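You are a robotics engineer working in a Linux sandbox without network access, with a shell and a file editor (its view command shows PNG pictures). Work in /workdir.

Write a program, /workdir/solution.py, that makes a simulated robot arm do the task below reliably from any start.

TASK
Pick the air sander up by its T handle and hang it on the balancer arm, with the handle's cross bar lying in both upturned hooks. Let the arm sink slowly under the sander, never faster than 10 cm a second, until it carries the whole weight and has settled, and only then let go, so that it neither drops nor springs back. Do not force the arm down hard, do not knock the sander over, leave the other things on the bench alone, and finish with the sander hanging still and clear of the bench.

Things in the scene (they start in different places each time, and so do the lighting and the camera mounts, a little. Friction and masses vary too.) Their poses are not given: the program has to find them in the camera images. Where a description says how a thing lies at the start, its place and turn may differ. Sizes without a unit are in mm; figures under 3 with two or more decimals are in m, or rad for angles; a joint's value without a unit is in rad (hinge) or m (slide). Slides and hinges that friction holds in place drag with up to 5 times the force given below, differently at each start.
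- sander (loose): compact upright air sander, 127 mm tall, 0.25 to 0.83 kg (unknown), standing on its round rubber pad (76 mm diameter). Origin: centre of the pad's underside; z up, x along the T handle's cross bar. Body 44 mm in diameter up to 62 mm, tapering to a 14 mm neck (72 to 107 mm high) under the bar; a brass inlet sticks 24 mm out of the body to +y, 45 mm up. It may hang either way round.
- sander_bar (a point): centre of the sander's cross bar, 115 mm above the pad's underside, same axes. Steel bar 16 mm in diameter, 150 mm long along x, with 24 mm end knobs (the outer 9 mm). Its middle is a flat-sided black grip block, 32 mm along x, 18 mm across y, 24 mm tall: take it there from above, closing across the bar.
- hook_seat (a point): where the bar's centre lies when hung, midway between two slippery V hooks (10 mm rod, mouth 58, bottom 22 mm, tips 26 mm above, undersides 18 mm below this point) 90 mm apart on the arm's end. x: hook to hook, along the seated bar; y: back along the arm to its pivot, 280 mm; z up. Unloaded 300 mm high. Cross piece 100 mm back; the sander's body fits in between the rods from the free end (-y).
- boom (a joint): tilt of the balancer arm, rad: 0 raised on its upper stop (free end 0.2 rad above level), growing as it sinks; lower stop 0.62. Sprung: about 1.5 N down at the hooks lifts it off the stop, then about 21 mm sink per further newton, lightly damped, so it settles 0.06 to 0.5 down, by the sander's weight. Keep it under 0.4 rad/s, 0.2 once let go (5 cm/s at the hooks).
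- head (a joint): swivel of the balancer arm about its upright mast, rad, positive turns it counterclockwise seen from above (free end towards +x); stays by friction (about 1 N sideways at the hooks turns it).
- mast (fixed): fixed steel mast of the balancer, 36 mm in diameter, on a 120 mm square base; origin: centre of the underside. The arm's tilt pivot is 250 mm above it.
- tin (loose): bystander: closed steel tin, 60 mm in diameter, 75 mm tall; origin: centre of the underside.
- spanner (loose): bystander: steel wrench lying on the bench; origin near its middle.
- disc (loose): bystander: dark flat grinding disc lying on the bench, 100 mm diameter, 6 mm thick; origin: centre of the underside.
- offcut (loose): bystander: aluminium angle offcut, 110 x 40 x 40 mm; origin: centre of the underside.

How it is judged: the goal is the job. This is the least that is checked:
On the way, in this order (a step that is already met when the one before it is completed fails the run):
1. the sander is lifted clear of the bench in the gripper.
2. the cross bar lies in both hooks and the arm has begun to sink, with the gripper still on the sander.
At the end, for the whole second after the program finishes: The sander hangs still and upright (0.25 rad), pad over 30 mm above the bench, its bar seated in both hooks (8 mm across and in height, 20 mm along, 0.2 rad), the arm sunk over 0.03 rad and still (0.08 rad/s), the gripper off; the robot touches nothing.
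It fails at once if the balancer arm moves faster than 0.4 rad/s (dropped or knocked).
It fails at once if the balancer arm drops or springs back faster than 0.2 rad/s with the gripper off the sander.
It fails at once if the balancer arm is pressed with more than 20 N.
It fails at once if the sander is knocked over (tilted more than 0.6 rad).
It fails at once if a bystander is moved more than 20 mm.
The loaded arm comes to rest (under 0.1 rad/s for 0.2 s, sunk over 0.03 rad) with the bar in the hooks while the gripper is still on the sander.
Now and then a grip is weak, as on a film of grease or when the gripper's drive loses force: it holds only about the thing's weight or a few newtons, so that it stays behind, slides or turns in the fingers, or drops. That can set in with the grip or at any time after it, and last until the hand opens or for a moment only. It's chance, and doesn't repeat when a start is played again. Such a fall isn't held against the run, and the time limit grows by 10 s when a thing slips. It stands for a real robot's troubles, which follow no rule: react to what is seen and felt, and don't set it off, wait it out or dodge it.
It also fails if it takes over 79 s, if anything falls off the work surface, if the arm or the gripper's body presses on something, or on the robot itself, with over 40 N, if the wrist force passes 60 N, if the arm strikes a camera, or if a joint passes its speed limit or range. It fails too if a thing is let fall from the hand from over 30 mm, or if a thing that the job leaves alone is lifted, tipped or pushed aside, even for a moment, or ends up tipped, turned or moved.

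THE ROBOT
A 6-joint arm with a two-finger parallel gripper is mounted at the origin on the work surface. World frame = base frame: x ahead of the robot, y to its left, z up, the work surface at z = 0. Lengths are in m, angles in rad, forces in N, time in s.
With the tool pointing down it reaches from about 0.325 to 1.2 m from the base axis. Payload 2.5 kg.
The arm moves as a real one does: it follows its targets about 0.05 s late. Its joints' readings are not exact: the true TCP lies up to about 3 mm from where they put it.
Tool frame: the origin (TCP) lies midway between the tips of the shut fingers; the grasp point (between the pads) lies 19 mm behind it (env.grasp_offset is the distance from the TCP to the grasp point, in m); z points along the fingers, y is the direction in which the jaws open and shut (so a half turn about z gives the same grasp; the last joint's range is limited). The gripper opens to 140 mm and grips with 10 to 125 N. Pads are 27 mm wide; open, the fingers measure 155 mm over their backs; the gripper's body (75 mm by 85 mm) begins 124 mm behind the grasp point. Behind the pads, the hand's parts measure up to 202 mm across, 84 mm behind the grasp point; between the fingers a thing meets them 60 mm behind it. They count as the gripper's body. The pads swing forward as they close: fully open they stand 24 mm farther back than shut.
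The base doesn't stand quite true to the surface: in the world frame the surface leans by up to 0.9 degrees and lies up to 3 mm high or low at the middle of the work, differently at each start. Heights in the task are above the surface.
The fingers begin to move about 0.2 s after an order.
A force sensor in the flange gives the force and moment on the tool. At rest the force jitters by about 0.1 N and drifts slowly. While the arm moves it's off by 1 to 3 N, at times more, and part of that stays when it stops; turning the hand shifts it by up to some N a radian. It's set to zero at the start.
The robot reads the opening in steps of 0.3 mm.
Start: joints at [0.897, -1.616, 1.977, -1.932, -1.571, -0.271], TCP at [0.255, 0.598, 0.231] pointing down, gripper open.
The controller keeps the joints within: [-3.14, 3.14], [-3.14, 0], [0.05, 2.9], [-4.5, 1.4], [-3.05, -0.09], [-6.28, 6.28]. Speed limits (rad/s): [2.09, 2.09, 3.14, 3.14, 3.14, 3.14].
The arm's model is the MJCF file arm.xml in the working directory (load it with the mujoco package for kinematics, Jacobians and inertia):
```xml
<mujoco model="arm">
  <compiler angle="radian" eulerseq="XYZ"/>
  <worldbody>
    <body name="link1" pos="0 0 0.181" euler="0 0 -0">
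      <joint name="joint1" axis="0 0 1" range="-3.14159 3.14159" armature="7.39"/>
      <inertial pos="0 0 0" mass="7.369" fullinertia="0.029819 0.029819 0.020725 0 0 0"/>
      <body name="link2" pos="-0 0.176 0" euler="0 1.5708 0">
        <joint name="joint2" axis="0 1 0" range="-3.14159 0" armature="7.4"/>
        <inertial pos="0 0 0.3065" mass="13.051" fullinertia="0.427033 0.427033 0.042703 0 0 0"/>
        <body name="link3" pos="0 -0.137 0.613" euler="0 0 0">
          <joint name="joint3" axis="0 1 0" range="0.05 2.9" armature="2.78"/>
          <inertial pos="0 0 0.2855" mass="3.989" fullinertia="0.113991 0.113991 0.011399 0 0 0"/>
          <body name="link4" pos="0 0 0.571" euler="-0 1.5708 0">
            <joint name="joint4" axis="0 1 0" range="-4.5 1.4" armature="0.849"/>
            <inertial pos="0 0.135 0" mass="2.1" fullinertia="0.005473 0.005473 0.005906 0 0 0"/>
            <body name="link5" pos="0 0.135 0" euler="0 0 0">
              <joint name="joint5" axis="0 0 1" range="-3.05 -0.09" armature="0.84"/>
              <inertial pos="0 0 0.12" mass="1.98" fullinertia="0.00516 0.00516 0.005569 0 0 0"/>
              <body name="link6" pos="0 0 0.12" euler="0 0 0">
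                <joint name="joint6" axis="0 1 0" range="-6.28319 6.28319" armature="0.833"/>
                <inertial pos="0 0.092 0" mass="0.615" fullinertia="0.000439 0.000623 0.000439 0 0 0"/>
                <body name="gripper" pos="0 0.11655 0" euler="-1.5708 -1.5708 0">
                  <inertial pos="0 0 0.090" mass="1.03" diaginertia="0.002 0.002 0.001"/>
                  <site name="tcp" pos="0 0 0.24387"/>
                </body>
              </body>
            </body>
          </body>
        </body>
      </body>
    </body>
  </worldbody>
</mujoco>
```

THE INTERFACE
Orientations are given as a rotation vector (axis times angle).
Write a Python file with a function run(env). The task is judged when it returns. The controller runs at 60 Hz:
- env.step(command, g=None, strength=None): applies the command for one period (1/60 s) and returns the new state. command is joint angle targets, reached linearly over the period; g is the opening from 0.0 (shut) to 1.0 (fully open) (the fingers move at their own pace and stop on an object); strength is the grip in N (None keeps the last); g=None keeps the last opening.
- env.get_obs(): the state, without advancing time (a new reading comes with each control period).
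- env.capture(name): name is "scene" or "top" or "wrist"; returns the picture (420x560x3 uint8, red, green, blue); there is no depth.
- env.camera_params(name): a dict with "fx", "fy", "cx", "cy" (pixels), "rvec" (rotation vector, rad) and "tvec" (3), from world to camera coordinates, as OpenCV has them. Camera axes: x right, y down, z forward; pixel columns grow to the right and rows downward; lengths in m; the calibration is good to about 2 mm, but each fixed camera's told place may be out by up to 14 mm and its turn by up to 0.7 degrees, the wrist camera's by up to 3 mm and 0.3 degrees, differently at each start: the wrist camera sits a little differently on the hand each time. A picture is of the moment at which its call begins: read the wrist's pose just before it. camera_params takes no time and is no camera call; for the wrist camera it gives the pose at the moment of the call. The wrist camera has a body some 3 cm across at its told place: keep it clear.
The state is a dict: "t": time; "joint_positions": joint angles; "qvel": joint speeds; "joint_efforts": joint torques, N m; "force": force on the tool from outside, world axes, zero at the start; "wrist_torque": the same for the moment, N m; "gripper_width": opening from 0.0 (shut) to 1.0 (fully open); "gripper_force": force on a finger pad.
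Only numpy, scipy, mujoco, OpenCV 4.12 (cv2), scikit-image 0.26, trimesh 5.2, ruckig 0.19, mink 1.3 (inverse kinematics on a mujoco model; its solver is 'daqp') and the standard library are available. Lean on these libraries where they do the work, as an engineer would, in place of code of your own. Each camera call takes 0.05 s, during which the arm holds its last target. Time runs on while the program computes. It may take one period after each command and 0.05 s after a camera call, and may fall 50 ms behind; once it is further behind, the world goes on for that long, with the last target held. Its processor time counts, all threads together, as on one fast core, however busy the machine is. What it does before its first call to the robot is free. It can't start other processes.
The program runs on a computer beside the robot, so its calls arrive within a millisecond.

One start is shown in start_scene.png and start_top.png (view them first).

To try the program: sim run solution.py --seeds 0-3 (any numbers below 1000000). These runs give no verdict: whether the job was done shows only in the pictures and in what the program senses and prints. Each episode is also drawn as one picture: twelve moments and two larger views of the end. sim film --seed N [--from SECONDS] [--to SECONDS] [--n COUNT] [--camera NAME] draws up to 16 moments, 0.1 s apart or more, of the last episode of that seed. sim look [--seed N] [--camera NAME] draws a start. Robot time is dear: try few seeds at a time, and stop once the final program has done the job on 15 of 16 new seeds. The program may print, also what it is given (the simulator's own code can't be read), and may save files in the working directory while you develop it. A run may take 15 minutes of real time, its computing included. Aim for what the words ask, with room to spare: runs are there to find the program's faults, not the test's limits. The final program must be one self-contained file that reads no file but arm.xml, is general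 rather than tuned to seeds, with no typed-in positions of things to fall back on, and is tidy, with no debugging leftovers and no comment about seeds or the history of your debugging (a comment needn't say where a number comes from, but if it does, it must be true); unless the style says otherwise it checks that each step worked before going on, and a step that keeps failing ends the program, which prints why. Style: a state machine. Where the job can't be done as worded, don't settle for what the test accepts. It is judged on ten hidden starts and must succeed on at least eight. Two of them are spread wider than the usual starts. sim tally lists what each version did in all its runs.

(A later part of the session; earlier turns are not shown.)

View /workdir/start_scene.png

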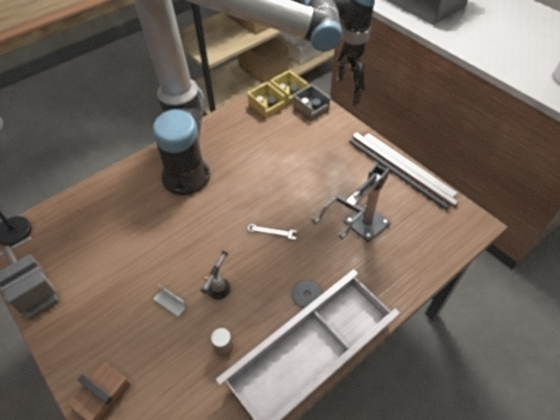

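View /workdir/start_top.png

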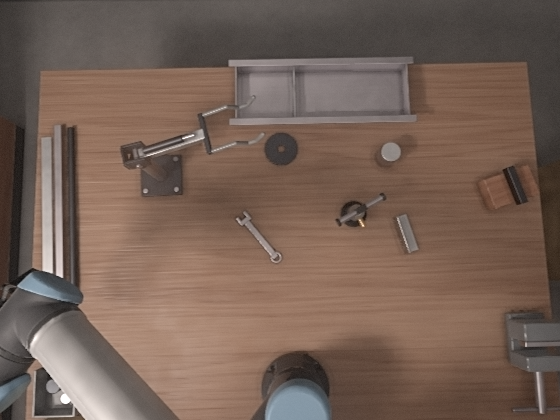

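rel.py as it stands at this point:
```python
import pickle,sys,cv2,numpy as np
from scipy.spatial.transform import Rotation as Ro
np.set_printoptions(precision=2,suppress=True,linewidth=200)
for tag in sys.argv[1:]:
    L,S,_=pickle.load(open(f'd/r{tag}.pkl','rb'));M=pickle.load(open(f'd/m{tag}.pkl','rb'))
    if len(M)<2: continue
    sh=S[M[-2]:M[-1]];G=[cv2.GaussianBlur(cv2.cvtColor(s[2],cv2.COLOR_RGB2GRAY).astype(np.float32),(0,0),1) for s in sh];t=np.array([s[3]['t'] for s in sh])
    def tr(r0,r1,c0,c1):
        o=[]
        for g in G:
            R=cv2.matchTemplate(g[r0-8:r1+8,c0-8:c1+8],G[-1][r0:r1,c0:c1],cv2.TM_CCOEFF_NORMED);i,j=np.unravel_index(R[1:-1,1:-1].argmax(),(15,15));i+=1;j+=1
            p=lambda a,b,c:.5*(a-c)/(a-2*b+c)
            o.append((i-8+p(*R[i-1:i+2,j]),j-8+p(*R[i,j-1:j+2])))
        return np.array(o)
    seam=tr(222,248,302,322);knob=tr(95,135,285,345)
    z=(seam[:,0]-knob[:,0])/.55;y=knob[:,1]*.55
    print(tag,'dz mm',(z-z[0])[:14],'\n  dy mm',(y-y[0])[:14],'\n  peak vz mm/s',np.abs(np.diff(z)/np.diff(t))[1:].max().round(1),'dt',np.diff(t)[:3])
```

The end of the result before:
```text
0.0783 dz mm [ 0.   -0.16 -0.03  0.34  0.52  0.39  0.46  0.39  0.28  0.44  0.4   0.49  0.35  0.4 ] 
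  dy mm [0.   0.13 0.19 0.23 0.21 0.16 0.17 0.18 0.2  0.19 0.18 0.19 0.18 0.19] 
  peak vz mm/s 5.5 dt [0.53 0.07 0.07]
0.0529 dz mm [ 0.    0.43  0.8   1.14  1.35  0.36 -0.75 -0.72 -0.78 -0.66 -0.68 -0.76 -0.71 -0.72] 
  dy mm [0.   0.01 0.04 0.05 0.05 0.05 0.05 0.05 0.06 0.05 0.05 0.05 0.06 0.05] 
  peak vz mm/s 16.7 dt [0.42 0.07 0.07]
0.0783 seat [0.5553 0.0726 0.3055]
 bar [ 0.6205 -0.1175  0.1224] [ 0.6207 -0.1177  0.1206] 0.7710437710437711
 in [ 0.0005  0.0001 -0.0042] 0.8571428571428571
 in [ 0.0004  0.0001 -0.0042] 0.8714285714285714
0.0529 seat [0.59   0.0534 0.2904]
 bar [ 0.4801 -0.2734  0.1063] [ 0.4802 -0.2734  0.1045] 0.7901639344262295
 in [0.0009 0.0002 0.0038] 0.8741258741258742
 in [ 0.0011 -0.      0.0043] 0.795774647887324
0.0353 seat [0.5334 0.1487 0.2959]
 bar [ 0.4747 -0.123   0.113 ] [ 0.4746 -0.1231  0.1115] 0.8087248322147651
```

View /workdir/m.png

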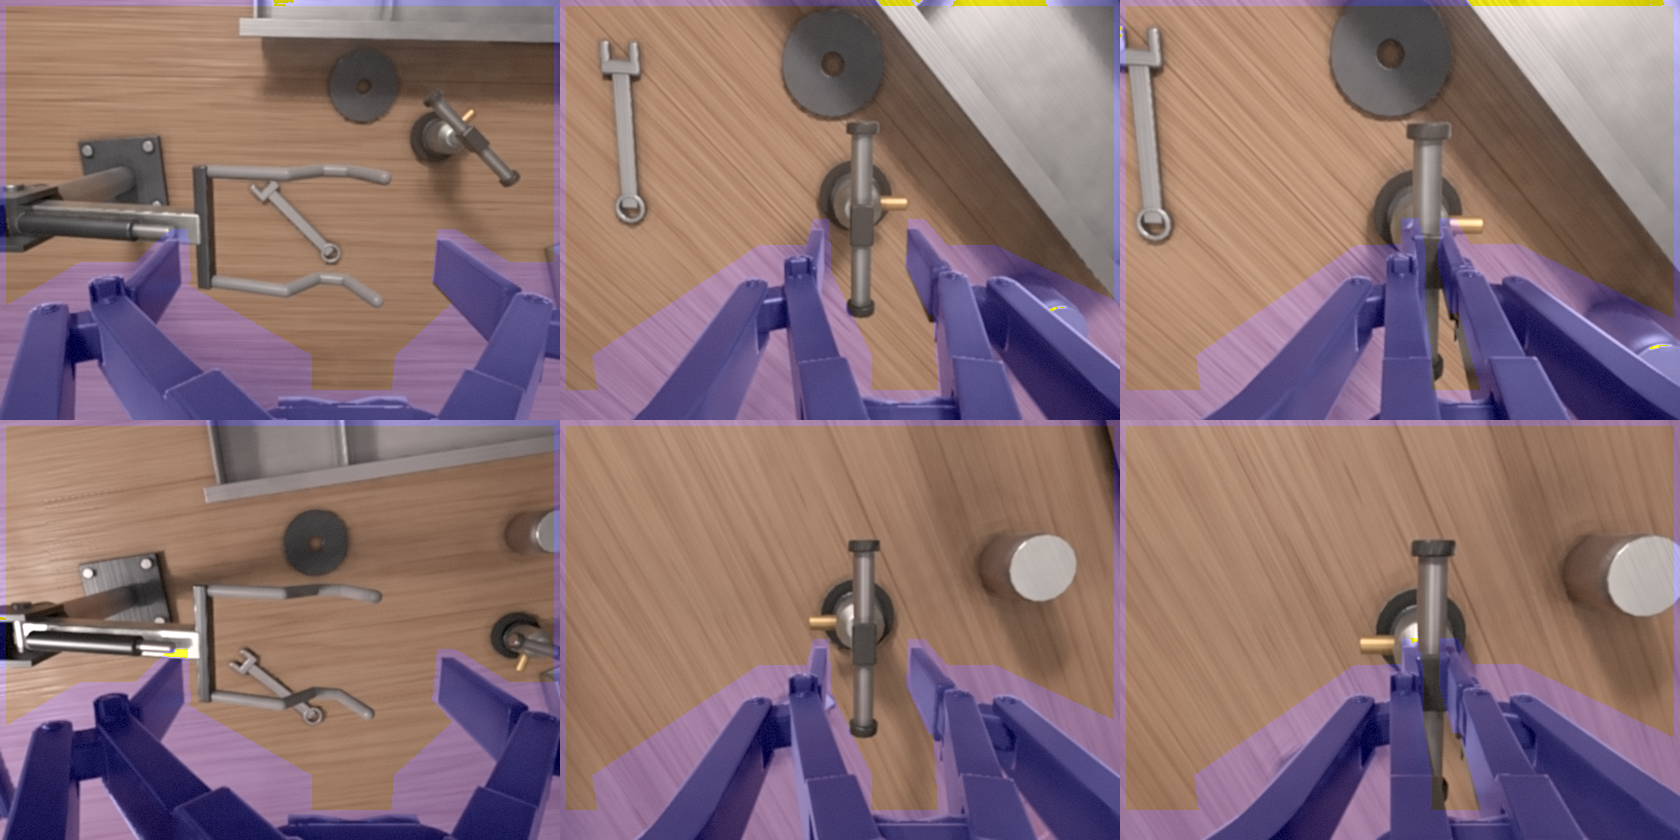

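```bash
cd /workdir; sim run x.py --seeds 2,4,5,7,9 | tee o.txt | grep -v drawn; python rel.py $(grep tag o.txt | awk '{print $2}')
```

```text
seed 2: ran (35.09 s, 0.99 s of it while the program computed)
  peaks (forces smoothed over 0.04 s; joint_speed as a share of its limit): {'wrist_N': 8.44, 'joint_speed': 0.48}
  printed:
    tag 0.0353
      7.7 s  hook seat at [0.5334 0.1488 0.2956], yaw -0.057, match 88%
     11.3 s  sander's bar at [ 0.4747 -0.1232  0.1117], yaw 0.921, match 82%
     14.5 s  lifted: 6.21 N, slid -1.2 mm, turned 0.000 rad
     17.6 s  at the hooks: slid -1.1 mm, turned -0.001 rad
     23.5 s  sunk 0.265 rad, the hand bears 1.05 N
     25.1 s  sunk 0.340 rad, the hand bears 0.00 N
     27.9 s  sunk 0.340 rad, out 3.7 mm: the hand bears 0.16 N down, -0.65 N outward, 0.014 N m
     28.9 s  sunk 0.350 rad, out 3.6 mm: the hand bears -0.02 N down, -0.79 N outward, 0.027 N m
    empty [ 0.0475  0.0012  0.0227  0.0005  0.0245 -0.0064]
     33.3 s  hanging [-0.5  0.4 -1.6] mm from where it was let go, 0.007 rad from upright
     33.7 s  done: the sander hangs still in the hooks
seed 4: ran (35.36 s, 0.96 s of it while the program computed)
  peaks (forces smoothed over 0.04 s; joint_speed as a share of its limit): {'wrist_N': 7.38, 'joint_speed': 0.47}
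  printed:
    tag 0.0641
      7.8 s  hook seat at [0.5785 0.0749 0.3045], yaw -0.049, match 95%
     11.7 s  sander's bar at [ 0.4381 -0.1242  0.1212], yaw 1.373, match 75%
     14.9 s  lifted: 5.52 N, slid 1.1 mm, turned 0.004 rad
     18.3 s  at the hooks: slid -0.0 mm, turned -0.002 rad
     23.9 s  sunk 0.226 rad, the hand bears 1.00 N
     25.5 s  sunk 0.297 rad, the hand bears 0.02 N
     28.2 s  sunk 0.297 rad, out 3.5 mm: the hand bears 0.15 N down, -0.43 N outward, 0.038 N m
     29.2 s  sunk 0.306 rad, out 3.4 mm: the hand bears -0.02 N down, -0.64 N outward, 0.039 N m
    empty [ 0.0207 -0.0319 -0.0043  0.0131  0.0084  0.0023]
     33.7 s  hanging [-0.2 -0.  -1. ] mm from where it was let go, 0.004 rad from upright
     34.1 s  done: the sander hangs still in the hooks
seed 5: ran (34.59 s, 0.86 s of it while the program computed)
  peaks (forces smoothed over 0.04 s; joint_speed as a share of its limit): {'wrist_N': 9.38, 'joint_speed': 0.5}
  printed:
    tag 0.0540
      7.6 s  hook seat at [0.5085 0.1024 0.2969], yaw -0.236, match 91%
     10.8 s  sander's bar at [ 0.5544 -0.3045  0.1135], yaw -0.775, match 76%
     14.0 s  lifted: 8.15 N, slid -1.1 mm, turned -0.004 rad
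     17.1 s  at the hooks: slid -0.7 mm, turned -0.000 rad
     23.9 s  sunk 0.374 rad, the hand bears 1.44 N
     25.7 s  sunk 0.476 rad, the hand bears -0.15 N
     28.4 s  sunk 0.476 rad, out 3.3 mm: the hand bears 0.00 N down, -0.31 N outward, 0.023 N m
    empty [ 0.0254 -0.0191 -0.0273 -0.0004  0.008  -0.0059]
     32.8 s  hanging [-0.4  0.7 -1.3] mm from where it was let go, 0.010 rad from upright
     33.2 s  done: the sander hangs still in the hooks
seed 7: ran (34.76 s, 0.97 s of it while the program computed)
  peaks (forces smoothed over 0.04 s; joint_speed as a share of its limit): {'wrist_N': 6.68, 'joint_speed': 0.52}
  printed:
    tag 0.0522
      7.5 s  hook seat at [0.4596 0.2225 0.2969], yaw -0.144, match 95%
     11.2 s  sander's bar at [ 0.5627 -0.302   0.1136], yaw 0.387, match 79%
     14.4 s  lifted: 5.14 N, slid -0.6 mm, turned 0.001 rad
     17.9 s  at the hooks: slid -0.7 mm, turned 0.002 rad
     23.4 s  sunk 0.205 rad, the hand bears 0.85 N
     24.9 s  sunk 0.265 rad, the hand bears 0.06 N
     27.5 s  sunk 0.265 rad, out 3.4 mm: the hand bears 0.13 N down, -0.53 N outward, 0.063 N m
     28.6 s  sunk 0.273 rad, out 3.3 mm: the hand bears 0.03 N down, -0.50 N outward, 0.060 N m
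    empty [ 0.0316 -0.0178  0.0056  0.0072  0.0104  0.0029]
     33.0 s  hanging [-0.5  0.  -1.8] mm from where it was let go, 0.011 rad from upright
     33.4 s  done: the sander hangs still in the hooks
seed 9: ran (32.62 s, 0.7 s of it while the program computed)
  peaks (forces smoothed over 0.04 s; joint_speed as a share of its limit): {'wrist_N': 8.44, 'joint_speed': 0.48}
  printed:
    tag 0.0690
      7.5 s  hook seat at [0.5232 0.0382 0.3046], yaw 0.130, match 90%
     10.2 s  sander's bar at [ 0.4705 -0.1521  0.1217], yaw -0.115, match 77%
     13.4 s  lifted: 4.92 N, slid -0.0 mm, turned -0.008 rad
     15.9 s  at the hooks: slid -1.8 mm, turned -0.005 rad
     21.2 s  sunk 0.193 rad, the hand bears 0.79 N
     22.6 s  sunk 0.249 rad, the hand bears -0.00 N
     25.4 s  sunk 0.249 rad, out 3.6 mm: the hand bears 0.14 N down, -0.19 N outward, 0.010 N m
     26.4 s  sunk 0.258 rad, out 3.6 mm: the hand bears -0.03 N down, -0.72 N outward, 0.015 N m
    empty [ 0.0581 -0.0009 -0.0403 -0.0117  0.0104 -0.0006]
     30.9 s  hanging [-0.1  0.8 -2. ] mm from where it was let go, 0.014 rad from upright
     31.3 s  done: the sander hangs still in the hooks
5 run
0.0353 dz mm [0.   0.04 0.14 0.05 0.13 0.27 0.26 0.4  0.37 0.33 0.38 0.39 0.44 0.41] 
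  dy mm [ 0.   -0.01 -0.1  -0.21 -0.2  -0.11 -0.08 -0.16 -0.25 -0.25 -0.24 -0.19 -0.18 -0.16] 
  peak vz mm/s 2.1 dt [0.45 0.07 0.07]
0.0641 dz mm [ 0.    0.43  0.49  0.49  0.46  0.32  0.06 -0.12 -0.19 -0.2  -0.15 -0.15 -0.04  0.04] 
  dy mm [ 0.    0.03  0.02 -0.04 -0.04 -0.    0.01 -0.02 -0.08 -0.11 -0.08 -0.05 -0.02 -0.02] 
  peak vz mm/s 3.8 dt [0.45 0.07 0.07]
0.0540 dz mm [0.   0.17 0.11 0.16 0.77 2.04 2.05 1.85 1.97 2.11 1.84 1.69 1.65 1.71] 
  dy mm [ 0.   -0.02 -0.04 -0.02  0.1   0.23  0.28  0.21  0.11  0.08  0.05 -0.01 -0.03 -0.02] 
  peak vz mm/s 18.9 dt [0.45 0.07 0.07]
0.0522 dz mm [ 0.   -0.33 -0.4  -0.47 -1.34 -2.52 -3.59 -3.56 -3.47 -3.46 -3.24 -2.96 -3.02 -3.16] 
  dy mm [ 0.    0.02  0.01 -0.07 -0.15 -0.22 -0.26 -0.26 -0.21 -0.18 -0.13 -0.11 -0.1  -0.11] 
  peak vz mm/s 17.7 dt [0.48 0.07 0.07]
0.0690 dz mm [0.   0.38 0.31 0.51 0.64 0.66 0.73 0.75 0.48 0.46 0.47 0.43 0.44 0.45] 
  dy mm [ 0.    0.01 -0.04 -0.09 -0.06  0.03  0.1   0.06 -0.02 -0.06 -0.04 -0.03 -0.01 -0.01] 
  peak vz mm/s 4.1 dt [0.48 0.07 0.07]
```

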